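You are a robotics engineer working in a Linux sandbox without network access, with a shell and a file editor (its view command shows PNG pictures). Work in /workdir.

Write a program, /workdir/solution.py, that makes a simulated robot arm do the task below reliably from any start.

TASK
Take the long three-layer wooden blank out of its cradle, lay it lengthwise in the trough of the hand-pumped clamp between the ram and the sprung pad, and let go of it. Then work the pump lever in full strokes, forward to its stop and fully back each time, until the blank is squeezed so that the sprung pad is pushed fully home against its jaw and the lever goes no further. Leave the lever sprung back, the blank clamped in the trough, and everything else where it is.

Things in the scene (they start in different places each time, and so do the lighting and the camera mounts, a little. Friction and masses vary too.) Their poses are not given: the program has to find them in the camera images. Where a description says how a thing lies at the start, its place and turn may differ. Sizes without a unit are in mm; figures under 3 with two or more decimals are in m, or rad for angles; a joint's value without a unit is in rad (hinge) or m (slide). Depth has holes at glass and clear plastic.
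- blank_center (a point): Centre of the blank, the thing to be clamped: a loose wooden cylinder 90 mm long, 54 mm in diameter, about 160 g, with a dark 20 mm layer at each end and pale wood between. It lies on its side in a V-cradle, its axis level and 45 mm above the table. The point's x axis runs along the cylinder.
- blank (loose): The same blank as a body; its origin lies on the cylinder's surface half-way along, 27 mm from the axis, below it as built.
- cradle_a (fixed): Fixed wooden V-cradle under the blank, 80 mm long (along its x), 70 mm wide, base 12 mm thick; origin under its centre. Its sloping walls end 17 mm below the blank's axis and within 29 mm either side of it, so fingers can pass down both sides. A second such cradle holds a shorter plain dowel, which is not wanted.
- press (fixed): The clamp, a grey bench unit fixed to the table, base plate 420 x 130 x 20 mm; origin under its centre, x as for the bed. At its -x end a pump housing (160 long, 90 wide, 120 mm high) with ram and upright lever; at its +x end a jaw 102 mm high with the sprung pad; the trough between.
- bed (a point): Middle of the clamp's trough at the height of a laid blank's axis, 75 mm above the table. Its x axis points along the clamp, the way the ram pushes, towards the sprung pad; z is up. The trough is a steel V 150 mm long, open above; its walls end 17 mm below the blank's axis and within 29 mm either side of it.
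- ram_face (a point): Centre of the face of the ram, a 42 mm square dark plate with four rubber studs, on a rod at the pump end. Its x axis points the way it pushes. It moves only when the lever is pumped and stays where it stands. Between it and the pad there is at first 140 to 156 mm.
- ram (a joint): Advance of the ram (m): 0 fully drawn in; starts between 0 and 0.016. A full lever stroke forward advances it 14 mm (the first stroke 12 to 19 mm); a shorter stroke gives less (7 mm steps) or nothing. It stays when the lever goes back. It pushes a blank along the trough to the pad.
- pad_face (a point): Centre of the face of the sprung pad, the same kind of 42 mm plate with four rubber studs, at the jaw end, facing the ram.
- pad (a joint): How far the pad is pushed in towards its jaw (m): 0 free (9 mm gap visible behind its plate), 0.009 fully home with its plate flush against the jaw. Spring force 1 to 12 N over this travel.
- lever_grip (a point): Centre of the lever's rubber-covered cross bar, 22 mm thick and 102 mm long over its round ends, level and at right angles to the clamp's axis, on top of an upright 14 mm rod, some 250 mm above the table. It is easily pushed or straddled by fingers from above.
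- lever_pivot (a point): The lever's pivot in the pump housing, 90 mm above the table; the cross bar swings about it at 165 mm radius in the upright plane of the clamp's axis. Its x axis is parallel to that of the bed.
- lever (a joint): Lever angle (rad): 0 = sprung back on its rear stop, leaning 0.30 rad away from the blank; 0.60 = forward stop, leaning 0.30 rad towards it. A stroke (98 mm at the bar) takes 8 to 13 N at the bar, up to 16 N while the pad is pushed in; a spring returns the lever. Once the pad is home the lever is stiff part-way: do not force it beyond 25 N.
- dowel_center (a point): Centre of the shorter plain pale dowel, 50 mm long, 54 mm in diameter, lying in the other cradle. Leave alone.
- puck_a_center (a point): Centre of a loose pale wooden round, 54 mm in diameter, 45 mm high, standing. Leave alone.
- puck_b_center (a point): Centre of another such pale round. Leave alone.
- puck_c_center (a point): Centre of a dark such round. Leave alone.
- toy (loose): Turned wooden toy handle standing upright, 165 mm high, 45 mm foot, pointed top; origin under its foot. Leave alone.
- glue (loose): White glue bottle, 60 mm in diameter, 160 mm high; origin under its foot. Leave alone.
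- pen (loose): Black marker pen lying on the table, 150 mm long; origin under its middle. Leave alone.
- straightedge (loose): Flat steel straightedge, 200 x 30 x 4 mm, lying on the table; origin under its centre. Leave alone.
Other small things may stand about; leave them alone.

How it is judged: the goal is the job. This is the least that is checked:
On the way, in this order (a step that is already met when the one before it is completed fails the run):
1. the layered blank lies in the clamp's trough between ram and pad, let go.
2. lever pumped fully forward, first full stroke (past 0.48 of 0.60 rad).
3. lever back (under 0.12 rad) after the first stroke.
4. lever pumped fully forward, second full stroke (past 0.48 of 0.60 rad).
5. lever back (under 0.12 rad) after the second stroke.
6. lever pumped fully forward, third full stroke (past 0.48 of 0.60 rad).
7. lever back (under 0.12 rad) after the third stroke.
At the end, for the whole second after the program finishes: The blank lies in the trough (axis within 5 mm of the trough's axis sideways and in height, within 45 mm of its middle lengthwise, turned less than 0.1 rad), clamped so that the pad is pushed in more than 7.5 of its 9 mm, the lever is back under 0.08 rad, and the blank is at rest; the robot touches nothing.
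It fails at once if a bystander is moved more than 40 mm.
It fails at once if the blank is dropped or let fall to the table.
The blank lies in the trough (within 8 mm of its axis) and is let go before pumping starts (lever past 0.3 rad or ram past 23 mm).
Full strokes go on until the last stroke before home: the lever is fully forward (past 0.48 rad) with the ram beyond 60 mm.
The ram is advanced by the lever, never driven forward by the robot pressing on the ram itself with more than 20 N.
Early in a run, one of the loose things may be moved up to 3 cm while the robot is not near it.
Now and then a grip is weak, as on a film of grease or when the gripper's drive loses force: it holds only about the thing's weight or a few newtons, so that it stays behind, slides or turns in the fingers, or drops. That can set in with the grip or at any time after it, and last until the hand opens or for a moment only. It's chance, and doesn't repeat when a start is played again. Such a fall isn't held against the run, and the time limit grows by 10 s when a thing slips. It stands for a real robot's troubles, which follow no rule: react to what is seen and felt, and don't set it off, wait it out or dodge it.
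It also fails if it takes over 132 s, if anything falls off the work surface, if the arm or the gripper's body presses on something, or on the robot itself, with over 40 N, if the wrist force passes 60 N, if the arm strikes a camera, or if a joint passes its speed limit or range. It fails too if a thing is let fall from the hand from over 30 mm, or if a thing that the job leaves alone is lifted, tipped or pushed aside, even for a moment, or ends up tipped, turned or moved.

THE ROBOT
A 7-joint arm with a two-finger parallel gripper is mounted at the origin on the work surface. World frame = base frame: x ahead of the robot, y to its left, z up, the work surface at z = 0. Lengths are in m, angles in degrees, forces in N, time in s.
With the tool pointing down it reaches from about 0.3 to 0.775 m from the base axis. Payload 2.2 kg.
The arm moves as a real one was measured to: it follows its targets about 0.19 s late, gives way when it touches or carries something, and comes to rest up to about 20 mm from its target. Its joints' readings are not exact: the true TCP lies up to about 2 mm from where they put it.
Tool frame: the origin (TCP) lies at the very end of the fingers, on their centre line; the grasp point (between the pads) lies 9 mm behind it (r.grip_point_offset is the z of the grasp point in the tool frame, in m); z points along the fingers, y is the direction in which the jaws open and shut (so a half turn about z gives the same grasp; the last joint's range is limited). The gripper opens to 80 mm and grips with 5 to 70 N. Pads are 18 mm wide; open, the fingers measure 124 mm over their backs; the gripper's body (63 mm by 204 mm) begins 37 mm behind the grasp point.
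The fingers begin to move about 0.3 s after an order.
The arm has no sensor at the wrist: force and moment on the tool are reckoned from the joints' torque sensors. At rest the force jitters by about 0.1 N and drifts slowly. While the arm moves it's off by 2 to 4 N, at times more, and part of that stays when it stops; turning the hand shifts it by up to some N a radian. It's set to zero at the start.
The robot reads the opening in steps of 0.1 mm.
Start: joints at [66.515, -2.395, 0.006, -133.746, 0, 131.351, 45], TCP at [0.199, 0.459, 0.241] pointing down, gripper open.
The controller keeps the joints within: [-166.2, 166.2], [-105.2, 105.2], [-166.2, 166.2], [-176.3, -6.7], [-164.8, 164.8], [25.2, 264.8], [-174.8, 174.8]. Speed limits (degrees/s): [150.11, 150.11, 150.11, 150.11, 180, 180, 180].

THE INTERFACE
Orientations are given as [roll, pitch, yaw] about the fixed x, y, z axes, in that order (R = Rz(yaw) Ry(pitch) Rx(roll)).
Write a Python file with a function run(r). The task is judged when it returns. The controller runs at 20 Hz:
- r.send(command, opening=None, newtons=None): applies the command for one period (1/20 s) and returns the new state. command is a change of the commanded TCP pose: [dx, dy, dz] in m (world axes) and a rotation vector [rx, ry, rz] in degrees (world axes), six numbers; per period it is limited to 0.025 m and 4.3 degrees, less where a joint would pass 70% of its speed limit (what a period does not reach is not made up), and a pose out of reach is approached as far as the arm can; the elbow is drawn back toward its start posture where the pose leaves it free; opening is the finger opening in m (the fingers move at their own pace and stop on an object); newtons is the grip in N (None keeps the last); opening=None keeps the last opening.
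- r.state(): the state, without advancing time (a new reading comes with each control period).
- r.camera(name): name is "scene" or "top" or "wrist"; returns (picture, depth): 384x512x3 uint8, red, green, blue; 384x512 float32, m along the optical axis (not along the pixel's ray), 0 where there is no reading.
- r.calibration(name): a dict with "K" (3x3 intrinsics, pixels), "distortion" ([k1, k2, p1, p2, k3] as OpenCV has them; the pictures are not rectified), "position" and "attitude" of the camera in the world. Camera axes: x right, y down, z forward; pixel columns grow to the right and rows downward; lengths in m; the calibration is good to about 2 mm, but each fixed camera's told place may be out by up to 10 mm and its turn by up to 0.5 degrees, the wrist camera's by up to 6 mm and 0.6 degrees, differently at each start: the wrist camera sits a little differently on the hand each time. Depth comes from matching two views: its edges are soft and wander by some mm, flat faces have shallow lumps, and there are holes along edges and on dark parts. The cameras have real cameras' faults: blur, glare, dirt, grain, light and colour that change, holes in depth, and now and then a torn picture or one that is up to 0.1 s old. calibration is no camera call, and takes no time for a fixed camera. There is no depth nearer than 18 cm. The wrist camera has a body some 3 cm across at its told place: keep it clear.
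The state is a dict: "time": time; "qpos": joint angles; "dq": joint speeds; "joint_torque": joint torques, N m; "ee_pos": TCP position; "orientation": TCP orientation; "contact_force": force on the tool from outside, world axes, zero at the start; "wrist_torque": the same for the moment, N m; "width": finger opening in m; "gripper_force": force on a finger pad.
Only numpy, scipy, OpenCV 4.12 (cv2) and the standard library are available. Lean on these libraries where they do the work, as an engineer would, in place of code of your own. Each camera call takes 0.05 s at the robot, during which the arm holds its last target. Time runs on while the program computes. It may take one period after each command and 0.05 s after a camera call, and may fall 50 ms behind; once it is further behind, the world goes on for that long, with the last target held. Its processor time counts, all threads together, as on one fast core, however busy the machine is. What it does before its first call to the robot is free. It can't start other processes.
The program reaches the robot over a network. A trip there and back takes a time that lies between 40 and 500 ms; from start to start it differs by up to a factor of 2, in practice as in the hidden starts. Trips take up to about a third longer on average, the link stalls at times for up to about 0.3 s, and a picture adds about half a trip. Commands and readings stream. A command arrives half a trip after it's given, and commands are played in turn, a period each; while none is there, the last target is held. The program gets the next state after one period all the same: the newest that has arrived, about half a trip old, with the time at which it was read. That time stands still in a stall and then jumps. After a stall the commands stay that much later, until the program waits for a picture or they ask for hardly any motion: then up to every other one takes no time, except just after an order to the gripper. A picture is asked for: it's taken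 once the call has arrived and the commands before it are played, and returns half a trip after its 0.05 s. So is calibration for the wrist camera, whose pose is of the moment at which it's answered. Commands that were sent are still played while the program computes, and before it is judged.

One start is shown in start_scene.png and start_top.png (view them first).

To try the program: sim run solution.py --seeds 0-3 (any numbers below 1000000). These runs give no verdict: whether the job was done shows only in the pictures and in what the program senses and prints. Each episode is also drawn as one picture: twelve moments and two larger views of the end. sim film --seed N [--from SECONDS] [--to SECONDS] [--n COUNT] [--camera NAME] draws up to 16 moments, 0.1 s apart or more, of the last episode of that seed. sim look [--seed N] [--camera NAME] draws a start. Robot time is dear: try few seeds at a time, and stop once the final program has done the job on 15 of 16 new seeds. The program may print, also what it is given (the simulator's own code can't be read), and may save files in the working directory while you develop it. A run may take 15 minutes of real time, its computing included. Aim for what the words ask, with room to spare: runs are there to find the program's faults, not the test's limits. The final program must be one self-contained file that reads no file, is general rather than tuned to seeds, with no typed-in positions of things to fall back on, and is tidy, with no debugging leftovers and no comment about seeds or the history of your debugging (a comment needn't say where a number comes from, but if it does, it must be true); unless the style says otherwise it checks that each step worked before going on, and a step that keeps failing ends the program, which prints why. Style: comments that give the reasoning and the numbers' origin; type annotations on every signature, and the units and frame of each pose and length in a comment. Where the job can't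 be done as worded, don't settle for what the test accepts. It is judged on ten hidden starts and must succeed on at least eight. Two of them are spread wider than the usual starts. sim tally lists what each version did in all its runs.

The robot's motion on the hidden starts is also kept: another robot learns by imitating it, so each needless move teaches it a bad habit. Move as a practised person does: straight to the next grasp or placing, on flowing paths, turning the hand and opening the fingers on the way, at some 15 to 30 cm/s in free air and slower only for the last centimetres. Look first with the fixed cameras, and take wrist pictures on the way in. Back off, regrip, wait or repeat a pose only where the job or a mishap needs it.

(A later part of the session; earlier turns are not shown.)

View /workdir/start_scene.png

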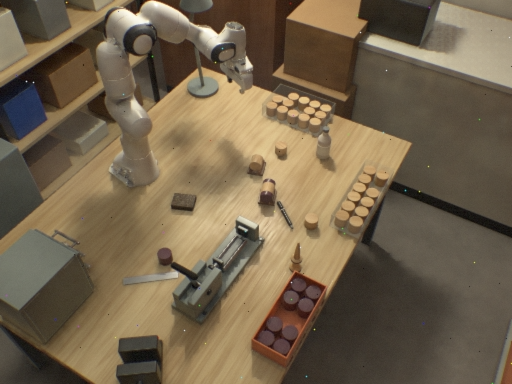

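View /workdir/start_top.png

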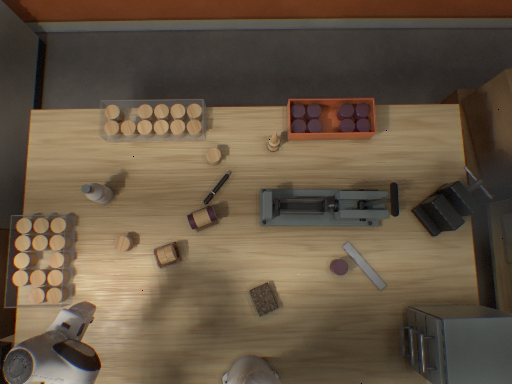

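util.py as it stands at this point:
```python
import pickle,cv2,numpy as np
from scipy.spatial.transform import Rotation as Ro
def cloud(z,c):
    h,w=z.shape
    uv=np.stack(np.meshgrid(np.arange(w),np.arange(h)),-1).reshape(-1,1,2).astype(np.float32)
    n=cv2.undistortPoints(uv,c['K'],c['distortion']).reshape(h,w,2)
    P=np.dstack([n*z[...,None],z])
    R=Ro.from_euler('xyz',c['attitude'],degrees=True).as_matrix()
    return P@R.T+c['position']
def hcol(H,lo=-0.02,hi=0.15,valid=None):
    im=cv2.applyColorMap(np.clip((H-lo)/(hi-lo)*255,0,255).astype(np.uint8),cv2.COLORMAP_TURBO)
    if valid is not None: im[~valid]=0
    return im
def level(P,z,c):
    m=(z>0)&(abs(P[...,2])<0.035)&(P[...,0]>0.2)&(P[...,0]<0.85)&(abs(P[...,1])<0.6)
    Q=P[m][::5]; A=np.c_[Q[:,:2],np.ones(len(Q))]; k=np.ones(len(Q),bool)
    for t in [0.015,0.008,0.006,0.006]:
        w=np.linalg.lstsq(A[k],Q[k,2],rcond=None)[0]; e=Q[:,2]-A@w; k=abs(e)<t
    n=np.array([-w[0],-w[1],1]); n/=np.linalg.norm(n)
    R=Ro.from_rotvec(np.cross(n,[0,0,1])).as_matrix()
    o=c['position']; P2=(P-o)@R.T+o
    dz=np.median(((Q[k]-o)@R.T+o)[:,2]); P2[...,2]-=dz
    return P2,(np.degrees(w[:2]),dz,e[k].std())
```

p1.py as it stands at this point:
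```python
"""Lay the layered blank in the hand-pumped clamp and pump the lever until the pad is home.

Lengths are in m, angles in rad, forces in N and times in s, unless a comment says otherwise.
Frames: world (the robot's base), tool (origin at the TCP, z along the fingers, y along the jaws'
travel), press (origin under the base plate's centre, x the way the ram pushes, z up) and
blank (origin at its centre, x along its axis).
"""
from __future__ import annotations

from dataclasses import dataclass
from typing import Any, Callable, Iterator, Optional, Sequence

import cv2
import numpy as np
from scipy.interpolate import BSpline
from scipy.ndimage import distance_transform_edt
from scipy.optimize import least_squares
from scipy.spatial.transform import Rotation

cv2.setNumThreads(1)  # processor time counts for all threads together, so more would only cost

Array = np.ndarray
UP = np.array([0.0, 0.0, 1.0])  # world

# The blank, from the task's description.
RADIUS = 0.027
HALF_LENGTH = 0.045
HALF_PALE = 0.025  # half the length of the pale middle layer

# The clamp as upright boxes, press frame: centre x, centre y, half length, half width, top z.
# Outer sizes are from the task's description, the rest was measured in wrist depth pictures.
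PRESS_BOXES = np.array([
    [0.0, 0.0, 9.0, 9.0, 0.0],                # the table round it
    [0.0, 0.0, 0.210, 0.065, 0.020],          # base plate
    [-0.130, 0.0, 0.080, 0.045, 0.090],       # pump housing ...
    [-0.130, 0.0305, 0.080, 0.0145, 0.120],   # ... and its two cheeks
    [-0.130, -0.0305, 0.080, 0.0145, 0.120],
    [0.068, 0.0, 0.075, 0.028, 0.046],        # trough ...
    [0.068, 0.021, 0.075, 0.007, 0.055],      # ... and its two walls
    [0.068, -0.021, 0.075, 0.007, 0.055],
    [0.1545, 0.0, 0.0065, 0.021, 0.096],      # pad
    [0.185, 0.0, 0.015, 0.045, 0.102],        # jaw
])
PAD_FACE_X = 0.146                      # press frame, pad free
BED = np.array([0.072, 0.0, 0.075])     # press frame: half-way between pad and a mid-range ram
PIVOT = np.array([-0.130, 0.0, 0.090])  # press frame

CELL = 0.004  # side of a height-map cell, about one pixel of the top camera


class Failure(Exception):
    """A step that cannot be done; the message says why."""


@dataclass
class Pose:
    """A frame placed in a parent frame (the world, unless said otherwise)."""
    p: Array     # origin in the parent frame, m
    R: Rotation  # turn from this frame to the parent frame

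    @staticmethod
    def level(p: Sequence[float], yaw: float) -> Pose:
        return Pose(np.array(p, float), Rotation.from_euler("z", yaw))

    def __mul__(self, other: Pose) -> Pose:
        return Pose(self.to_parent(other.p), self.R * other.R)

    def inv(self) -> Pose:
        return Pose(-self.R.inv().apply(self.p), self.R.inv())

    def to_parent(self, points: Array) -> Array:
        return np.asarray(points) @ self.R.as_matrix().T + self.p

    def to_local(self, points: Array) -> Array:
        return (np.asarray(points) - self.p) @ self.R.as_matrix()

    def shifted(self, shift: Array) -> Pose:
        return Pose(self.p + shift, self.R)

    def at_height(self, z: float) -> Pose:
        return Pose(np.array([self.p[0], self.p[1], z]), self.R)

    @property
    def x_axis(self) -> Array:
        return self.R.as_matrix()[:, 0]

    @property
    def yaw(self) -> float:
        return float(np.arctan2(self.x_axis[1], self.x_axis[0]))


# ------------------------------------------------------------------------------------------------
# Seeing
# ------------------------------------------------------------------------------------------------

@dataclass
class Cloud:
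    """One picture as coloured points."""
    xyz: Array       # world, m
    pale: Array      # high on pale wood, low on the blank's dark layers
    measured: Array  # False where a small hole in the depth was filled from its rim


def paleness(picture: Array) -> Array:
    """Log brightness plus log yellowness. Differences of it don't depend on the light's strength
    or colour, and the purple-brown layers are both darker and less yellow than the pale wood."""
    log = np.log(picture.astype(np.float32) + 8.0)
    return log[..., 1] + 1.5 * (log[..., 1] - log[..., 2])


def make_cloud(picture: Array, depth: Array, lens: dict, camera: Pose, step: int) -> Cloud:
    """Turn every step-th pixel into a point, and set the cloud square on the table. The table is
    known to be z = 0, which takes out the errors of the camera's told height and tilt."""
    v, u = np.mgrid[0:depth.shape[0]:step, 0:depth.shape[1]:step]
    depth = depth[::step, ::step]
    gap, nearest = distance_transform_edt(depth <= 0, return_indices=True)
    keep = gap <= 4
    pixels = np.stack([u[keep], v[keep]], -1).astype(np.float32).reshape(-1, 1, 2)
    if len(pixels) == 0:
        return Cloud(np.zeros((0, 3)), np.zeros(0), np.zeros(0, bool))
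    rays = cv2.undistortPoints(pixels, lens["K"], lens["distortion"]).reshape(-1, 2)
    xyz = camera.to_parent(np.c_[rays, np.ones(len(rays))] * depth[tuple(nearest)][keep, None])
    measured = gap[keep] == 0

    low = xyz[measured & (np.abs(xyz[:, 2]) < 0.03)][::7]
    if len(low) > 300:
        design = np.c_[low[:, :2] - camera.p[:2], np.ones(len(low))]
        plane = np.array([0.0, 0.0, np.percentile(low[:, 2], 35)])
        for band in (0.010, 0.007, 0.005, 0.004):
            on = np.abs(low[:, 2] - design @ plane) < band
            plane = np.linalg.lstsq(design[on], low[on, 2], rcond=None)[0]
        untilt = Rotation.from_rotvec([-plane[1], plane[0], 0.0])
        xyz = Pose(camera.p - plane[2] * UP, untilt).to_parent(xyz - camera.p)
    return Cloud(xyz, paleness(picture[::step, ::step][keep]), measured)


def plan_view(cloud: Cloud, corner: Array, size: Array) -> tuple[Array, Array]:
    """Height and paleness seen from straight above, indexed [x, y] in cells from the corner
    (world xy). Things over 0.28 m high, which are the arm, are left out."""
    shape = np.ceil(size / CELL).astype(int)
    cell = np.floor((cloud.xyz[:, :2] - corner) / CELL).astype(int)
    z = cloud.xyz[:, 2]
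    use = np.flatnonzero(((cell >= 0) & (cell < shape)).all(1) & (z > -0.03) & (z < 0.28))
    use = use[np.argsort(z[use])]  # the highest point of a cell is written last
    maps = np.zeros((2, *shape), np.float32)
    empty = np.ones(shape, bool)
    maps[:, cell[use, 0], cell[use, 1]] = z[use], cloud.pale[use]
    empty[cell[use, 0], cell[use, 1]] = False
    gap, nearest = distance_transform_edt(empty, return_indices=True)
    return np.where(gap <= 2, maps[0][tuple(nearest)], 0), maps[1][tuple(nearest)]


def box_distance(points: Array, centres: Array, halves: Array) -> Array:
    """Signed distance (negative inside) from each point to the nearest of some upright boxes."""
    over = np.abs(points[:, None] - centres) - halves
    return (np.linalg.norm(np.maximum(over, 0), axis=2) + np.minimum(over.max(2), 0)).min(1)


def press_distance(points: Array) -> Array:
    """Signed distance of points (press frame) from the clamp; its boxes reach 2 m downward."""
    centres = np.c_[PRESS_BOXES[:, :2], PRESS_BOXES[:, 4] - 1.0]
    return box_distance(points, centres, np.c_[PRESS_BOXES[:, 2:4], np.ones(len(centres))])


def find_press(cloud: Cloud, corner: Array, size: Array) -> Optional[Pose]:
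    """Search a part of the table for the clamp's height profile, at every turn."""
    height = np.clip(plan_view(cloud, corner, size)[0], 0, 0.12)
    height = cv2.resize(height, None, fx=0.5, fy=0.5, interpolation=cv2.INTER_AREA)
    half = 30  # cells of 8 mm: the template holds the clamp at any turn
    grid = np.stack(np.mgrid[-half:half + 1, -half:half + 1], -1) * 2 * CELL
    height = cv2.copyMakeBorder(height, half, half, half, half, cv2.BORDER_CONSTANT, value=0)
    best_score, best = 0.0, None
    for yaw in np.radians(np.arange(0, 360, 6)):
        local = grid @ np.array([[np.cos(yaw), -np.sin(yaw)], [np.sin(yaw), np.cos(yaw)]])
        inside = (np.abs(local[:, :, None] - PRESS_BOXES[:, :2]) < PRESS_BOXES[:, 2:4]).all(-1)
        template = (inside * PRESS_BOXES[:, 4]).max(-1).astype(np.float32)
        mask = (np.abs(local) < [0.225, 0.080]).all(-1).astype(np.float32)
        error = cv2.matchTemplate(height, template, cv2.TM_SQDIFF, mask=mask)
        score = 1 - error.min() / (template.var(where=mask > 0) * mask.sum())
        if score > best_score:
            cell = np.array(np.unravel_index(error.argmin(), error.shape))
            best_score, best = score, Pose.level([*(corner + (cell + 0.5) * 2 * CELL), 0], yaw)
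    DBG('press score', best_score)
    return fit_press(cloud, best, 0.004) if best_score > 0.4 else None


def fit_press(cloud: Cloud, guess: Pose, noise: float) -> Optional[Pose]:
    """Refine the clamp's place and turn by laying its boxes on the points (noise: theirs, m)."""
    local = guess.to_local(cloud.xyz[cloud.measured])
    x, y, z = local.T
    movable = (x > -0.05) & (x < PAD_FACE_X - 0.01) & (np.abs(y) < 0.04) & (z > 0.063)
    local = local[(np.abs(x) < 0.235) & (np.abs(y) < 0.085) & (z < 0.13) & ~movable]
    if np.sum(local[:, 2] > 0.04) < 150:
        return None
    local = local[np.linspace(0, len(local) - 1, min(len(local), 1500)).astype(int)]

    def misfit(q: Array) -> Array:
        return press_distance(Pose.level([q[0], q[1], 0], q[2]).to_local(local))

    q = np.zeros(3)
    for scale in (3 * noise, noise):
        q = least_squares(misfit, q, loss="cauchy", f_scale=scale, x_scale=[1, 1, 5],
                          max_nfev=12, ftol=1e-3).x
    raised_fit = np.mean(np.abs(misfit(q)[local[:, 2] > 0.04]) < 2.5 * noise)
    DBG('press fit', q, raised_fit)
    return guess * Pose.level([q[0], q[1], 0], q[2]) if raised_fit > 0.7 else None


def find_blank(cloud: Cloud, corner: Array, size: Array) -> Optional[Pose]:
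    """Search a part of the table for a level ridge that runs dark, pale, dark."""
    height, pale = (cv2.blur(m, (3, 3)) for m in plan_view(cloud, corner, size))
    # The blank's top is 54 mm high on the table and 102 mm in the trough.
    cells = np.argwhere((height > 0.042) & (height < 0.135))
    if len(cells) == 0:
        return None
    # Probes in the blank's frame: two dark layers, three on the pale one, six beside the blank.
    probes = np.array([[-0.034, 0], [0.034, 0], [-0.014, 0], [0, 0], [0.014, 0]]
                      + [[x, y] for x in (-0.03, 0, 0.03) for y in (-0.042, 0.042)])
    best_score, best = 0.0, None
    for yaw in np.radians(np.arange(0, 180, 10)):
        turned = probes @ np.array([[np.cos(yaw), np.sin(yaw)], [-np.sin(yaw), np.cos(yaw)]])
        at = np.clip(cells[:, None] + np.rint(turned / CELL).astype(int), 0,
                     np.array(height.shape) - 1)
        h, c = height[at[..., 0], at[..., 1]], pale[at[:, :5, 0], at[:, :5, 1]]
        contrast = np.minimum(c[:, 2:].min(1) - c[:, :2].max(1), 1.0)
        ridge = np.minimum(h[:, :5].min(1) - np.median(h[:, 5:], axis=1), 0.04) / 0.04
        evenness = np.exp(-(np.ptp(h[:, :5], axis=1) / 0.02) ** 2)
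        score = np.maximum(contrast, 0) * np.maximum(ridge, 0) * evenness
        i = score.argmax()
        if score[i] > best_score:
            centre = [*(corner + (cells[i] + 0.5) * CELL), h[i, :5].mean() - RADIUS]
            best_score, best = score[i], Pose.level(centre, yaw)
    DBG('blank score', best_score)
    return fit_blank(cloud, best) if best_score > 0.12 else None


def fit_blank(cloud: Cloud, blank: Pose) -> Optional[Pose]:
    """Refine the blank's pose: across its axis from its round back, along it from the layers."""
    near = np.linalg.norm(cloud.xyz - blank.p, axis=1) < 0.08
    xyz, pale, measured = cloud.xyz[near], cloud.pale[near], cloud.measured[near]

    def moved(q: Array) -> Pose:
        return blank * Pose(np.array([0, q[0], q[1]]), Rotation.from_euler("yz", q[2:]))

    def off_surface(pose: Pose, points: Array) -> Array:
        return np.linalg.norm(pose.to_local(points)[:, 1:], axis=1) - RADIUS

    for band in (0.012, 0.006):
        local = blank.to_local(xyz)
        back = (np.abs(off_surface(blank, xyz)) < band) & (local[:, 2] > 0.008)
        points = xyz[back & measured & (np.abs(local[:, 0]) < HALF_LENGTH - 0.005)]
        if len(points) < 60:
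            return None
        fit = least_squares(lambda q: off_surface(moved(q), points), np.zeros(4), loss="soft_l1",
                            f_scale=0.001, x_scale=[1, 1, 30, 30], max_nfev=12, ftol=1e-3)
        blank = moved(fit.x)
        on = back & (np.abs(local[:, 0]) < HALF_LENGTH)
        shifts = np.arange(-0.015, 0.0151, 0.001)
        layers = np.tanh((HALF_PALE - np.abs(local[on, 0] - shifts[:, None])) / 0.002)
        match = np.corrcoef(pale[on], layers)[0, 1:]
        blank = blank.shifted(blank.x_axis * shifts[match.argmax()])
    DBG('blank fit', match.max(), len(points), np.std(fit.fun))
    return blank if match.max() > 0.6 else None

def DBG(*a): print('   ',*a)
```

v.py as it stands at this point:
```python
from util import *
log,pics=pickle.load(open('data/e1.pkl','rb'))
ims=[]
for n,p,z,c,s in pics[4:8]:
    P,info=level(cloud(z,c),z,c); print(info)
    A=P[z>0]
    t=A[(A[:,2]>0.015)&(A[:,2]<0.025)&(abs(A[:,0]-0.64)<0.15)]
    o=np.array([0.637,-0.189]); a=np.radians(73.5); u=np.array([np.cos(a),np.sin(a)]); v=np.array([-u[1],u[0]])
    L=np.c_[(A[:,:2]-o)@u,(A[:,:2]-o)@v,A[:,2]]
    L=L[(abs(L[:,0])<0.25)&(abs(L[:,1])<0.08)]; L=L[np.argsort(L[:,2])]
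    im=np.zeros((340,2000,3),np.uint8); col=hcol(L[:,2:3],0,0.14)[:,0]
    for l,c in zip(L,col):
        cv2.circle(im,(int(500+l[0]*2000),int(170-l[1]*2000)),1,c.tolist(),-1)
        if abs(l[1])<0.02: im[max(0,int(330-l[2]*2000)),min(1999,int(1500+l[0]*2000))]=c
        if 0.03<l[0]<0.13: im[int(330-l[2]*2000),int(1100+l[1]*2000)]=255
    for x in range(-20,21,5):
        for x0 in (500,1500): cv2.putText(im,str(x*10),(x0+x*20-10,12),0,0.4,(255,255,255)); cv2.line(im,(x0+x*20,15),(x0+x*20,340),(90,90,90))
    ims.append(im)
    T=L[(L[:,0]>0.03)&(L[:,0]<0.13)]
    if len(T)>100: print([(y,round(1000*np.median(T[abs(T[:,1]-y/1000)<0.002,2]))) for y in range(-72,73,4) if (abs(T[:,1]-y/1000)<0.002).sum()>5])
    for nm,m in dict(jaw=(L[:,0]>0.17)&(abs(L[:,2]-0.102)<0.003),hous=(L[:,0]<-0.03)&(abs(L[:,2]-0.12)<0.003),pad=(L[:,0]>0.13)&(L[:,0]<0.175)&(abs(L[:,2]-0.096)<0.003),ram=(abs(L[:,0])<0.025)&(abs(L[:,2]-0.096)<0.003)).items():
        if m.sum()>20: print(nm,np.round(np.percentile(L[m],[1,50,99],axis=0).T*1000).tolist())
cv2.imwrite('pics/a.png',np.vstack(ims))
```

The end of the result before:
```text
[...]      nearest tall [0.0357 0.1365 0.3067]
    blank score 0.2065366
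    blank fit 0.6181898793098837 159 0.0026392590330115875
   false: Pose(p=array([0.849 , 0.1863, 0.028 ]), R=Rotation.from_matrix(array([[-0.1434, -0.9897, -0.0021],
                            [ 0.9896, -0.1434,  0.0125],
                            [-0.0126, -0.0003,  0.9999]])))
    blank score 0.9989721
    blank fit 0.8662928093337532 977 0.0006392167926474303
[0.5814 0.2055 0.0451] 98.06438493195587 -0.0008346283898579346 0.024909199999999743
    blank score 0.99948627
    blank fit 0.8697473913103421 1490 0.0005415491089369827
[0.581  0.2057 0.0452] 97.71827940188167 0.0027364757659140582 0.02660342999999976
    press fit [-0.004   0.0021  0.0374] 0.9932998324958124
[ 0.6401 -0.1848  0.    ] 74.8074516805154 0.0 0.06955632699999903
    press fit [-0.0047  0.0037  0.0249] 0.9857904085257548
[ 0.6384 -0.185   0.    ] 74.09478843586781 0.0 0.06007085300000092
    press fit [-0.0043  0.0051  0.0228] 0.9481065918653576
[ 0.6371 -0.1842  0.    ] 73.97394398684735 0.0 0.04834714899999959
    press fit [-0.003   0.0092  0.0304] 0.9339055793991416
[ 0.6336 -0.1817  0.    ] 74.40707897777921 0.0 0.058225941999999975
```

```bash
cd /workdir; python3 - <<'E'
s=open('p1.py').read()
s=s.replace('''    height = cv2.resize(height, None, fx=0.5, fy=0.5, interpolation=cv2.INTER_AREA)
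    half = 30  # cells of 8 mm: the template holds the clamp at any turn
    grid = np.stack(np.mgrid[-half:half + 1, -half:half + 1], -1) * 2 * CELL
''','''    height = cv2.resize(height, None, fx=1 / 3, fy=1 / 3, interpolation=cv2.INTER_AREA)
    coarse, half = 3 * CELL, 20  # 20 cells of 12 mm each way hold the clamp at any turn
    grid = np.stack(np.mgrid[-half:half + 1, -half:half + 1], -1) * coarse
''').replace("(cell + 0.5) * 2 * CELL","(cell + 0.5) * coarse").replace("np.arange(0, 360, 6)","np.arange(0, 360, 8)")
s=s.replace("def DBG(*a): print('   ',*a)\n","")
open('p1.py','w').write(s)
E
cat > p2.py <<'E'
def DBG(*a): print('   ',*a)

PERIOD = 0.05
GRIP_DEPTH = 0.009
OPEN = 0.08
TRAVEL_Z = 0.21
DOWN = Rotation.from_euler("x", np.pi)

def pose_of(position, angles):
    return Pose(np.array(position, float), Rotation.from_euler("xyz", angles, degrees=True))

def progress(length, speed, start_ramp, end_ramp):
    total = max(length / speed + (start_ramp + end_ramp) / 2, start_ramp + end_ramp)
    t = (np.arange(int(np.ceil(total / PERIOD))) + 0.5) * PERIOD
    ease = np.clip(np.minimum(t / start_ramp, (t[-1] + PERIOD / 2 - t) / end_ramp), 0, 1)
    v = np.sin(ease * np.pi / 2) ** 2
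    return np.cumsum(v) / v.sum()

class Robot:
    def __init__(self, r):
        self.r = r
        before = r.state()["time"]
        self.wrist_lens = r.calibration("wrist")
        self.state = r.state()
        self.trip = self.state["time"] - before
        self.aim = self.tool
        self.mount = self.tool.inv() * pose_of(self.wrist_lens["position"], self.wrist_lens["attitude"])
    @property
    def tool(self): return pose_of(self.state["ee_pos"], self.state["orientation"])
    def step(self, pose, opening=None, newtons=None):
        turn = (pose.R * self.aim.R.inv()).as_rotvec(degrees=True)
        self.state = self.r.send([*(pose.p - self.aim.p), *turn], opening, newtons)
        self.aim = pose
    def hold(self, T):
        for _ in range(round(T/PERIOD)): self.step(self.aim)
    def move(self, goal, via=(), speed=0.28, end_ramp=0.6):
        pts=np.array([self.aim.p,*via,goal.p]); k=min(2,len(pts)-1)
        knots=np.r_[np.zeros(k),np.linspace(0,1,len(pts)-k+1),np.ones(k)]
        c=BSpline(knots,pts,k)(np.linspace(0,1,200)); s=np.r_[0,np.cumsum(np.linalg.norm(np.diff(c,axis=0),axis=1))]
        R0=self.aim.R; rv=(goal.R*R0.inv()).as_rotvec()
        for f in progress(s[-1],speed,0.5,end_ramp):
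            self.step(Pose(np.array([np.interp(f*s[-1],s,c[:,i]) for i in range(3)]),Rotation.from_rotvec(rv*f)*R0))
    def look(self):
        self.hold(0.3)
        p,z=self.r.camera('wrist'); self.state=self.r.state()
        DBG('bias',(self.tool.p-self.aim.p)*1000)
        self.aim=Pose(self.tool.p,self.aim.R)
        return make_cloud(p,z,self.wrist_lens,self.tool*self.mount,2)

def run(r):
    np.set_printoptions(precision=4,suppress=True)
    a=Robot(r); DBG('trip',a.trip)
    C=np.array([0.15,-0.65]);S=np.array([0.72,1.3])
    p,z=r.camera('top'); c=r.calibration('top'); cl=make_cloud(p,z,c,pose_of(c['position'],c['attitude']),1)
    press=find_press(cl,C,S); b=find_blank(cl,C,S)
    def grasp(b): 
        y=b.yaw%np.pi
        return Pose(np.r_[b.p[:2],0.045-GRIP_DEPTH],Rotation.from_euler('z',y)*DOWN)
    a.move(grasp(b).at_height(0.19))
    b2=find_blank(a.look(),b.p[:2]-.12,np.array([.24,.24])); DBG(b2.p-b.p,b2.yaw-b.yaw)
    g=grasp(b2); a.move(g,[g.p+0.07*UP],0.2,0.7)
    a.step(a.aim,0.0,40); a.hold(1.2); DBG('grasp err',(a.tool.p-g.p)*1000,a.state['width'],a.state['gripper_force'])
    place=lambda pr: pr*Pose(BED-GRIP_DEPTH*UP,DOWN)
    h=place(press).at_height(TRAVEL_Z).shifted(0.03*press.x_axis)
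    a.move(h,[a.aim.at_height(TRAVEL_Z+0.005).p, h.p+0.005*UP])
    p2=fit_press(a.look(),press,0.0015); DBG(p2.p-press.p,p2.yaw-press.yaw); press=p2
    g=place(press).shifted(-0.004*UP); a.move(g,[g.p+0.07*UP],0.15,0.9); a.hold(0.8); DBG('place err',(a.tool.p-g.p)*1000,a.state['contact_force'])
    a.step(a.aim,OPEN); a.hold(0.7)
    v=press*Pose(np.array([0,0,0.30]),DOWN)
    a.move(v,[a.aim.at_height(0.22).p]); cl=a.look()
    p2=fit_press(cl,press,0.0015); DBG(p2.p-press.p,p2.yaw-press.yaw); press=p2
    b=find_blank(cl,press.to_parent(BED)[:2]-.12,np.array([.24,.24])); DBG('blank in press',press.to_local(b.p),b.yaw-press.yaw)
    a.step(a.aim,0.03)
    def at(x):
        d=np.clip(x+0.021-PIVOT[0],-0.049,0.049)
        return press*Pose(np.array([x,0,0.09+np.sqrt(0.165**2-d*d)-0.016]),DOWN)
    x0=-0.2-0.02
    a.move(at(x0),[press.to_parent([x0-0.01,0,0.305])]); a.hold(0.8)
    r.note(press=press,t=a.state['time'])
    for k in range(7):
        f0=a.state['contact_force']@press.x_axis; x=x0; xs=[]
        while x<-0.06:
            x+=(0.05 if k<2 else 0.02)*PERIOD; a.step(at(x))
            f=f0-a.state['contact_force']@press.x_axis
            if f>19: break
        a.hold(0.8); f=f0-a.state['contact_force']@press.x_axis; xm=press.to_local(a.tool.p)[0]
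        DBG(k,x,xm,f,f0)
        for q in progress(x-x0,0.12,0.3,0.3): a.step(at(x+(x0-x)*q))
        a.hold(0.6)
        if xm<-0.125: break
    a.move(press*Pose(np.array([0.085,0,0.22]),DOWN),[press.to_parent([x0-.01,0,0.32]),press.to_parent([-0.05,0,0.32])]); a.look()
E
cat > dev.py <<'E'
import pickle,sys,time,traceback
sys.path.insert(0,'/workdir')
class W:
    def __init__(s,r): s.r=r; s.log=[]; s.pics=[]; s.cal={}; s.notes={}; s.grip_point_offset=r.grip_point_offset
    def send(s,c,opening=None,newtons=None):
        st=s.r.send(c,opening,newtons); s.log.append((list(c),opening,st)); return st
    def state(s): return s.r.state()
    def camera(s,n):
        p,z=s.r.camera(n); s.pics.append((n,p,z,s.r.state())); return p,z
    def calibration(s,n):
        c=s.r.calibration(n); s.cal[n]=(c,s.r.state()); return c
    def note(s,**k): s.notes.update({a:(dict(p=b.p,yaw=b.yaw) if hasattr(b,'yaw') else b) for a,b in k.items()})
def run(r):
    import cur
    w=W(r)
    try: cur.run(w)
    finally: pickle.dump((w.log,w.pics,w.cal,w.notes),open('data/last.pkl','wb'))
E
cat p1.py p2.py > cur.py; sim run dev.py --seeds 0-0; cp data/last.pkl data/x0.pkl
```

```text
seed 0: ran (77.58 s, 0.45 s of it while the program computed)
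  peaks (forces smoothed over 0.04 s; joint_speed as a share of its limit): {'wrist_N': 20.44, 'joint_speed': 0.28}
  printed:
        trip 0.1583
        press score 0.71808547
        press fit [-0.005   0.0008  0.0129] 0.9674267100977199
        blank score 0.38929966
        blank fit 0.8946095504951458 303 0.002465844139093802
        bias [-3.5263  0.5604 -3.4031]
        blank score 0.99901235
        blank fit 0.8737288384542272 1224 0.0006122922261425312
        [-0.0068 -0.0014  0.0009] 0.026650751208616708
        grasp err [-3.1437 -0.961   2.4632] 0.053392 39.92353416584464
        bias [-0.4067  1.4696 -4.5609]
        press fit [-0.0039  0.0028  0.0392] 0.9929906542056075
        [-0.0038 -0.0029  0.    ] 0.039188198651892714
        place err [-0.5781  0.9728  9.3745] [-6.6043  1.9979  6.1959]
        bias [6.5751 0.8162 1.5966]
        press fit [-0.0015  0.0034 -0.014 ] 0.923728813559322
        [-0.0037 -0.0005  0.    ] -0.013988446070070992
        blank score 0.9995437
        blank fit 0.9134971892101721 903 0.0007221683968813733
        blank in press [0.0746 0.0007 0.0751] 0.0015017863848014734
        0 -0.05999999999999986 -0.09839120937834243 11.414699101229765 -1.7974206080430883
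        1 -0.05999999999999986 -0.0983729302810337 14.21567796548596 -0.008584932512019116
        2 -0.05999999999999986 -0.09835276298797485 14.854645753403165 1.0528250887215673
        3 -0.05999999999999986 -0.09835470648715909 14.654474038888806 0.44838653674617374
        4 -0.05999999999999986 -0.09835993452672852 14.755592356668567 -0.08135061588801532
        5 -0.08099999999999988 -0.13199548683912177 21.780020707428143 0.987345353775921
        bias [-3.5383 -0.9374  3.7225]
seed 0 drawn, picture: /workdir/pics/film_14_0.png
1 run
```

```bash
cd /workdir; cat > plot.py <<'E'
import pickle,sys,cv2,numpy as np
from util import *
log,pics,cal,notes=pickle.load(open(sys.argv[1],'rb'))
ims=[p[...,::-1] for n,p,z,s in pics]
while len(ims)%3: ims.append(ims[0]*0)
cv2.imwrite('pics/b.png',np.vstack([np.hstack(ims[i:i+3]) for i in range(0,len(ims),3)]))
pr=notes['press']; u=np.array([np.cos(pr['yaw']),np.sin(pr['yaw']),0]); v=np.array([-u[1],u[0],0])
t=np.array([s['time'] for c,o,s in log]); P=np.array([s['ee_pos'] for c,o,s in log]); F=np.array([s['contact_force'] for c,o,s in log])
C=np.cumsum([c[:3] for c,o,s in log],0)+P[0]
im=np.full((1200,1800,3),255,np.uint8)
def pl(x,y,box,xr,yr,col):
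    X=box[0]+(x-xr[0])/(xr[1]-xr[0])*box[2]; Y=box[1]+box[3]-(y-yr[0])/(yr[1]-yr[0])*box[3]
    cv2.polylines(im,[np.c_[X,Y].astype(np.int32)],False,col,1,cv2.LINE_AA)
def grid(box,xr,yr,dx,dy):
    for x in np.arange(np.ceil(xr[0]/dx)*dx,xr[1],dx):
        pl(np.array([x,x]),np.array(yr),box,xr,yr,(220,)*3); cv2.putText(im,'%g'%x,(int(box[0]+(x-xr[0])/(xr[1]-xr[0])*box[2]),box[1]+box[3]),0,.4,(0,0,0))
    for y in np.arange(np.ceil(yr[0]/dy)*dy,yr[1],dy):
        pl(np.array(xr),np.array([y,y]),box,xr,yr,(220,)*3); cv2.putText(im,'%g'%y,(box[0],int(box[1]+box[3]-(y-yr[0])/(yr[1]-yr[0])*box[3])),0,.4,(0,0,0))
k=t>notes['t']-1; x=(P-pr['p'])@u*1000; xc=(C-pr['p'])@u*1000; f=-F@u
b=(0,0,1800,300); xr=(t[k][0],t[-1]); grid(b,xr,(-240,-40),2,20); pl(t[k],x[k],b,xr,(-240,-40),(255,0,0)); pl(t[k],xc[k],b,xr,(-240,-40),(0,0,255)); pl(t[k],P[k,2]*1000-400,b,xr,(-240,-40),(0,150,0))
b=(0,300,1800,300); grid(b,xr,(-8,28),2,4); pl(t[k],f[k],b,xr,(-8,28),(255,0,0)); pl(t[k],F[k,2],b,xr,(-8,28),(0,150,0)); pl(t[k],F[k]@v,b,xr,(-8,28),(0,150,200))
b=(0,600,1800,600); grid(b,(-230,-70),(-6,26),10,2)
idx=np.flatnonzero(k); cs=np.array([c[:3] for c,o,s in log])@u
st=[i for i in idx[1:] if x[i]>-180 and x[i-1]<=-180]
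cols=[(255,0,0),(0,150,0),(0,0,255),(200,0,200),(0,160,200),(0,0,0),(120,120,120),(100,0,0)]*2
for j,i in enumerate(st):
    a=i-40; e=st[j+1]-40 if j+1<len(st) else len(t)
    pl(x[a:e],f[a:e],b,(-230,-70),(-6,26),cols[j])
cv2.imwrite('pics/a.png',im)
E
python3 plot.py data/x0.pkl
```

View /workdir/pics/a.png

View /workdir/pics/b.png

View /workdir/pics/film_14_0.png

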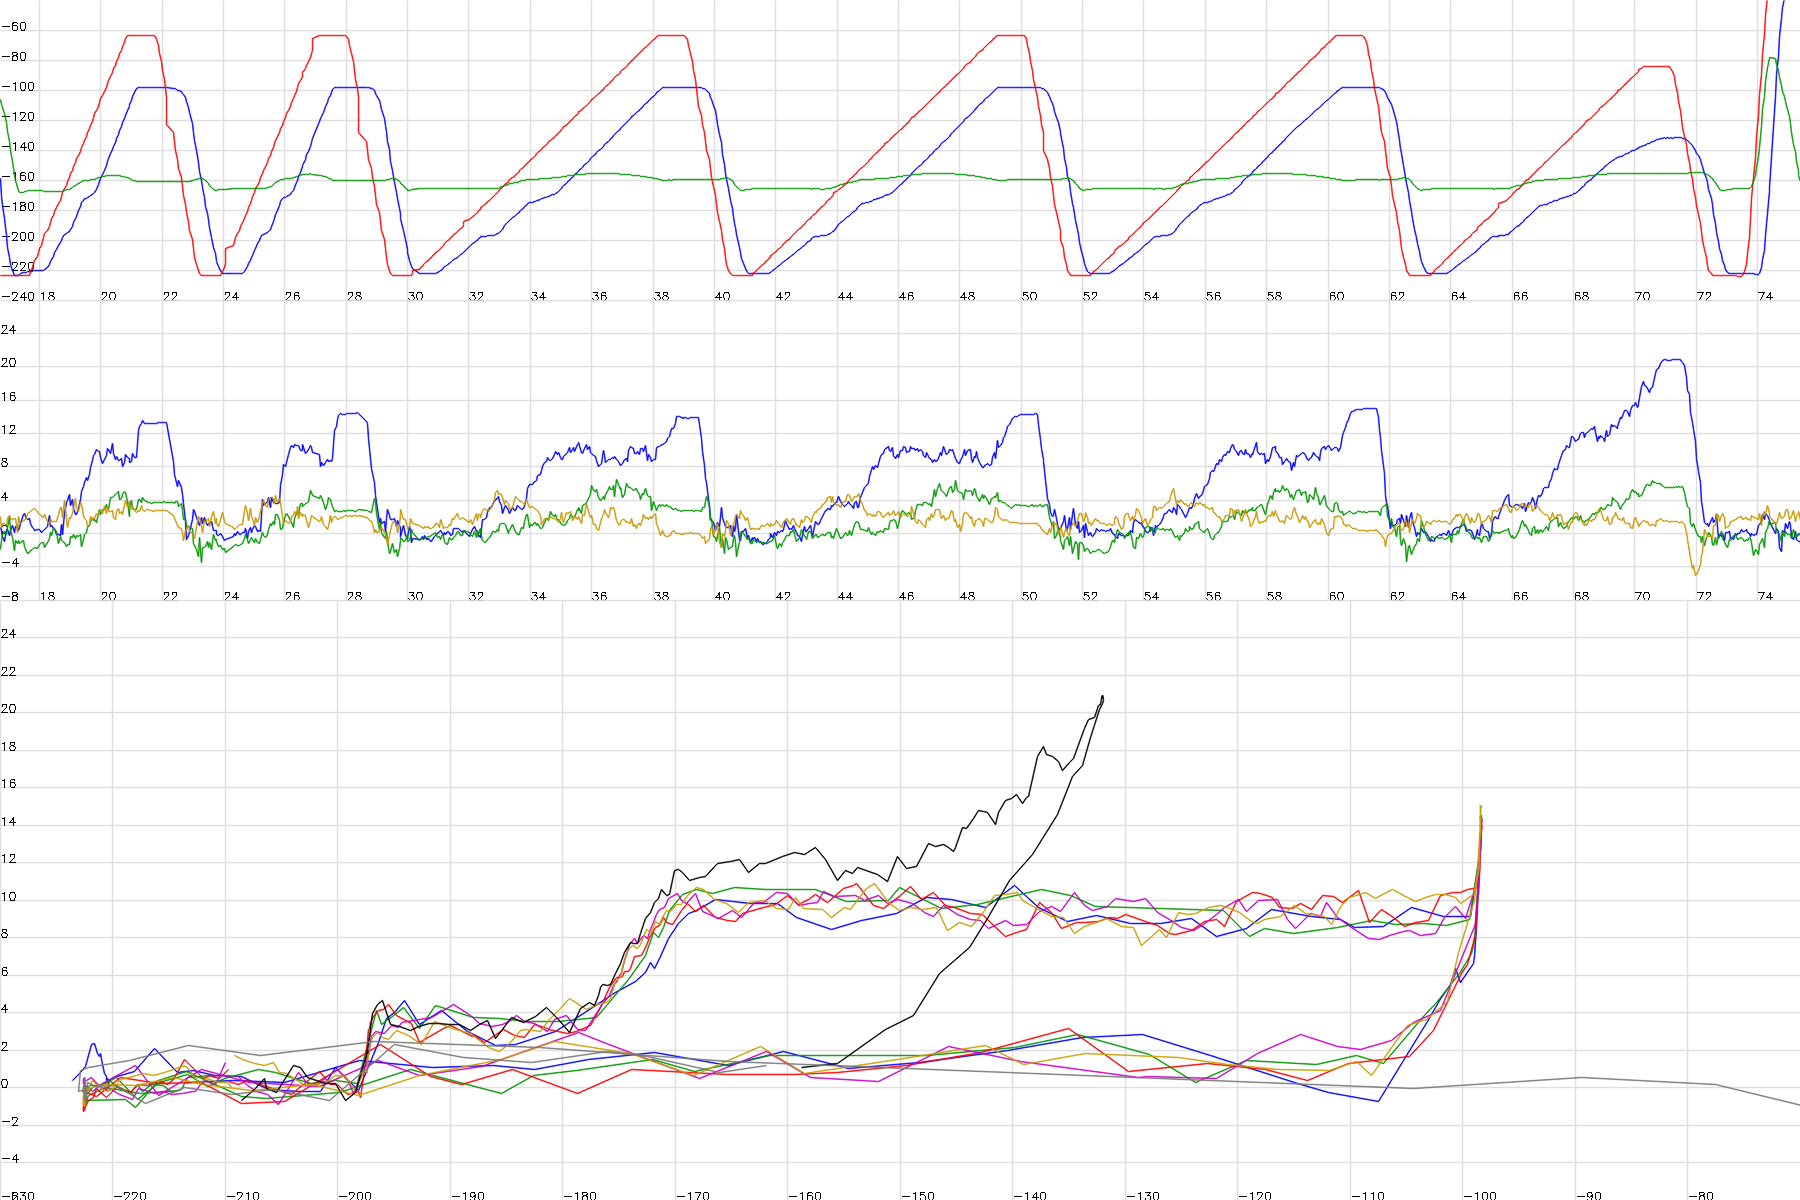

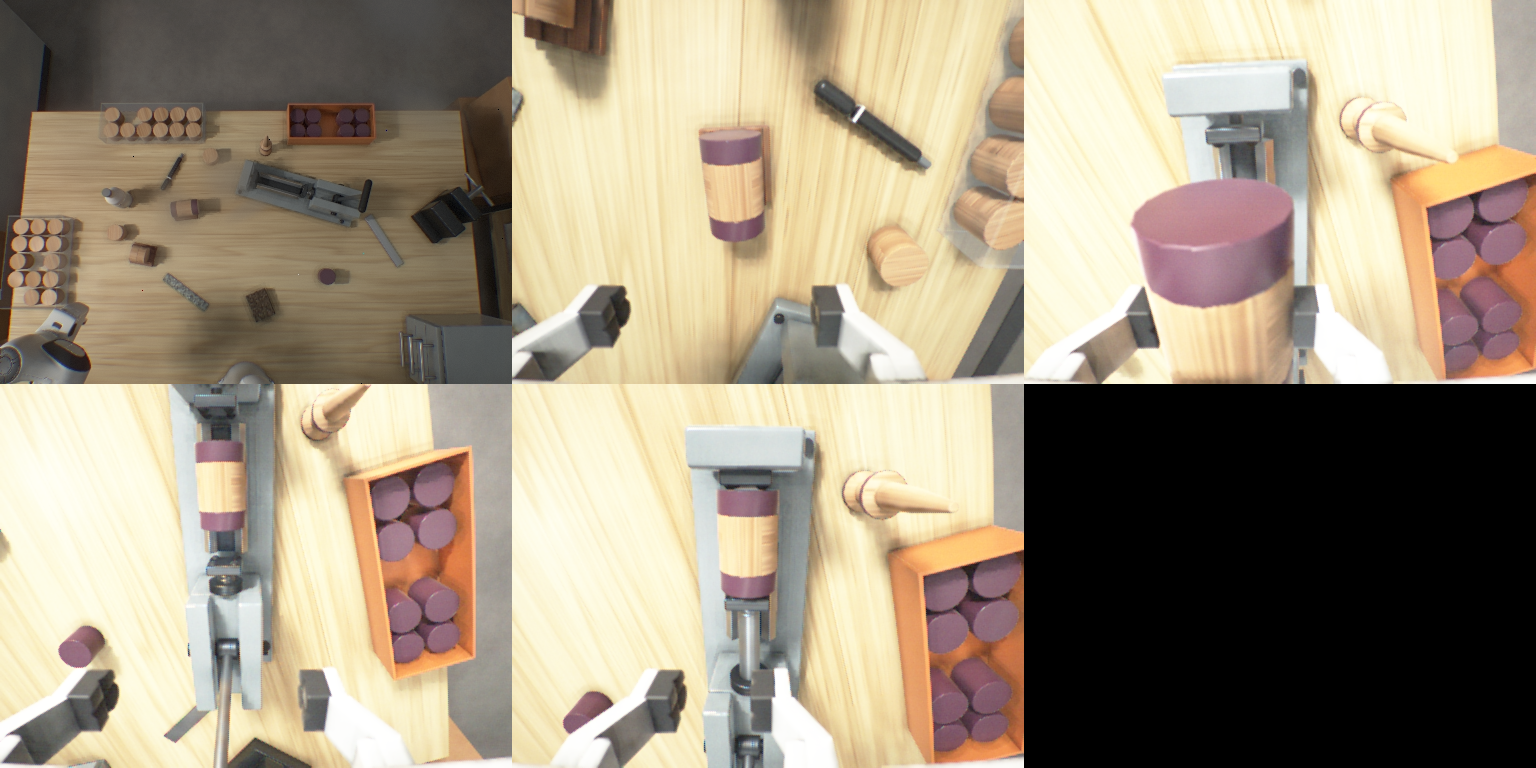

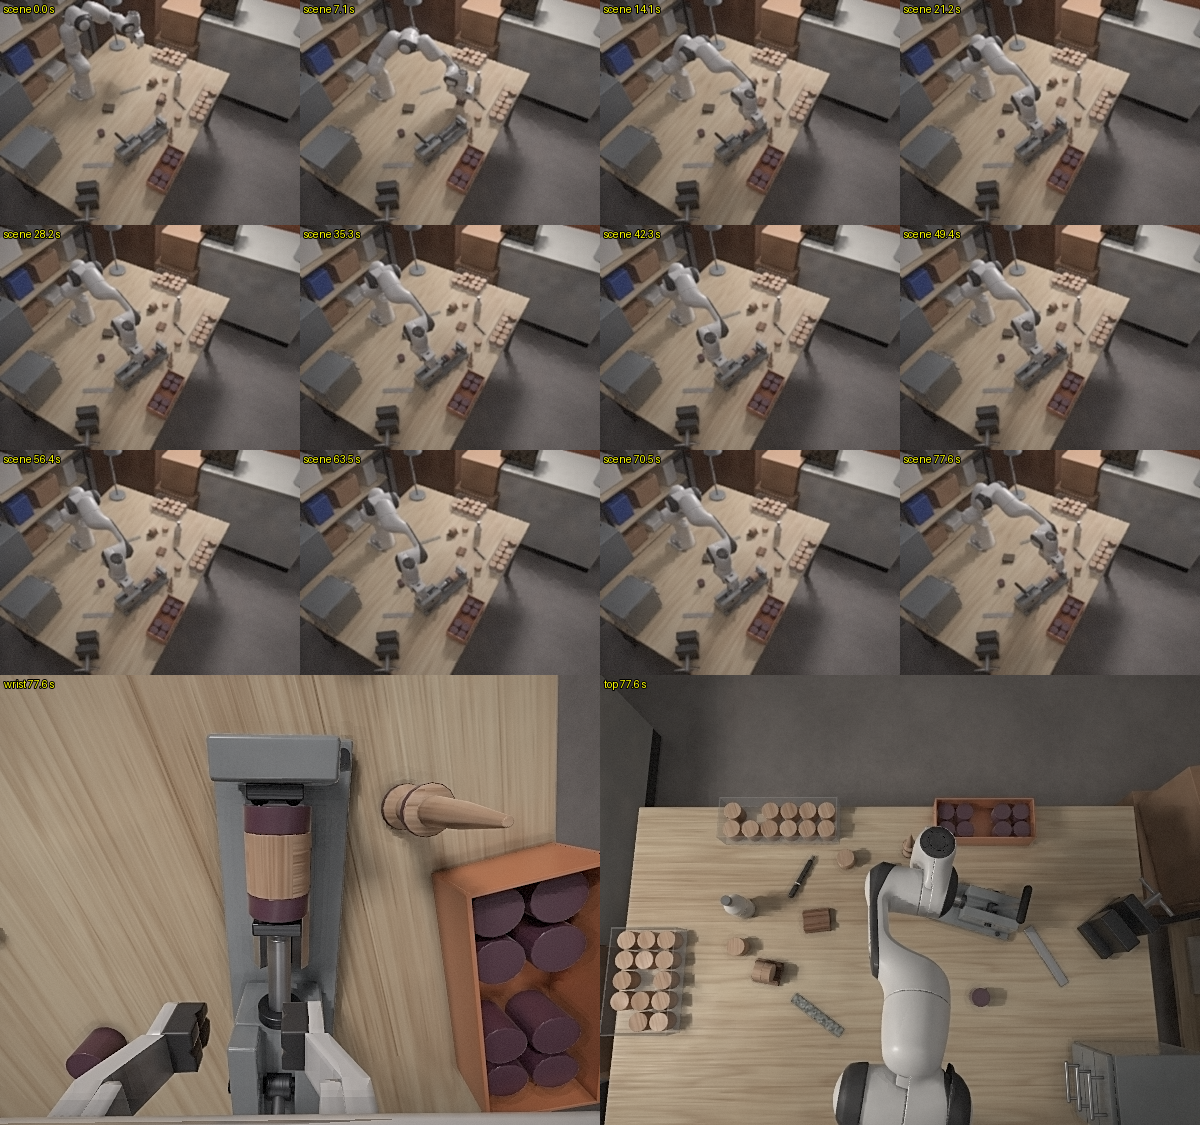

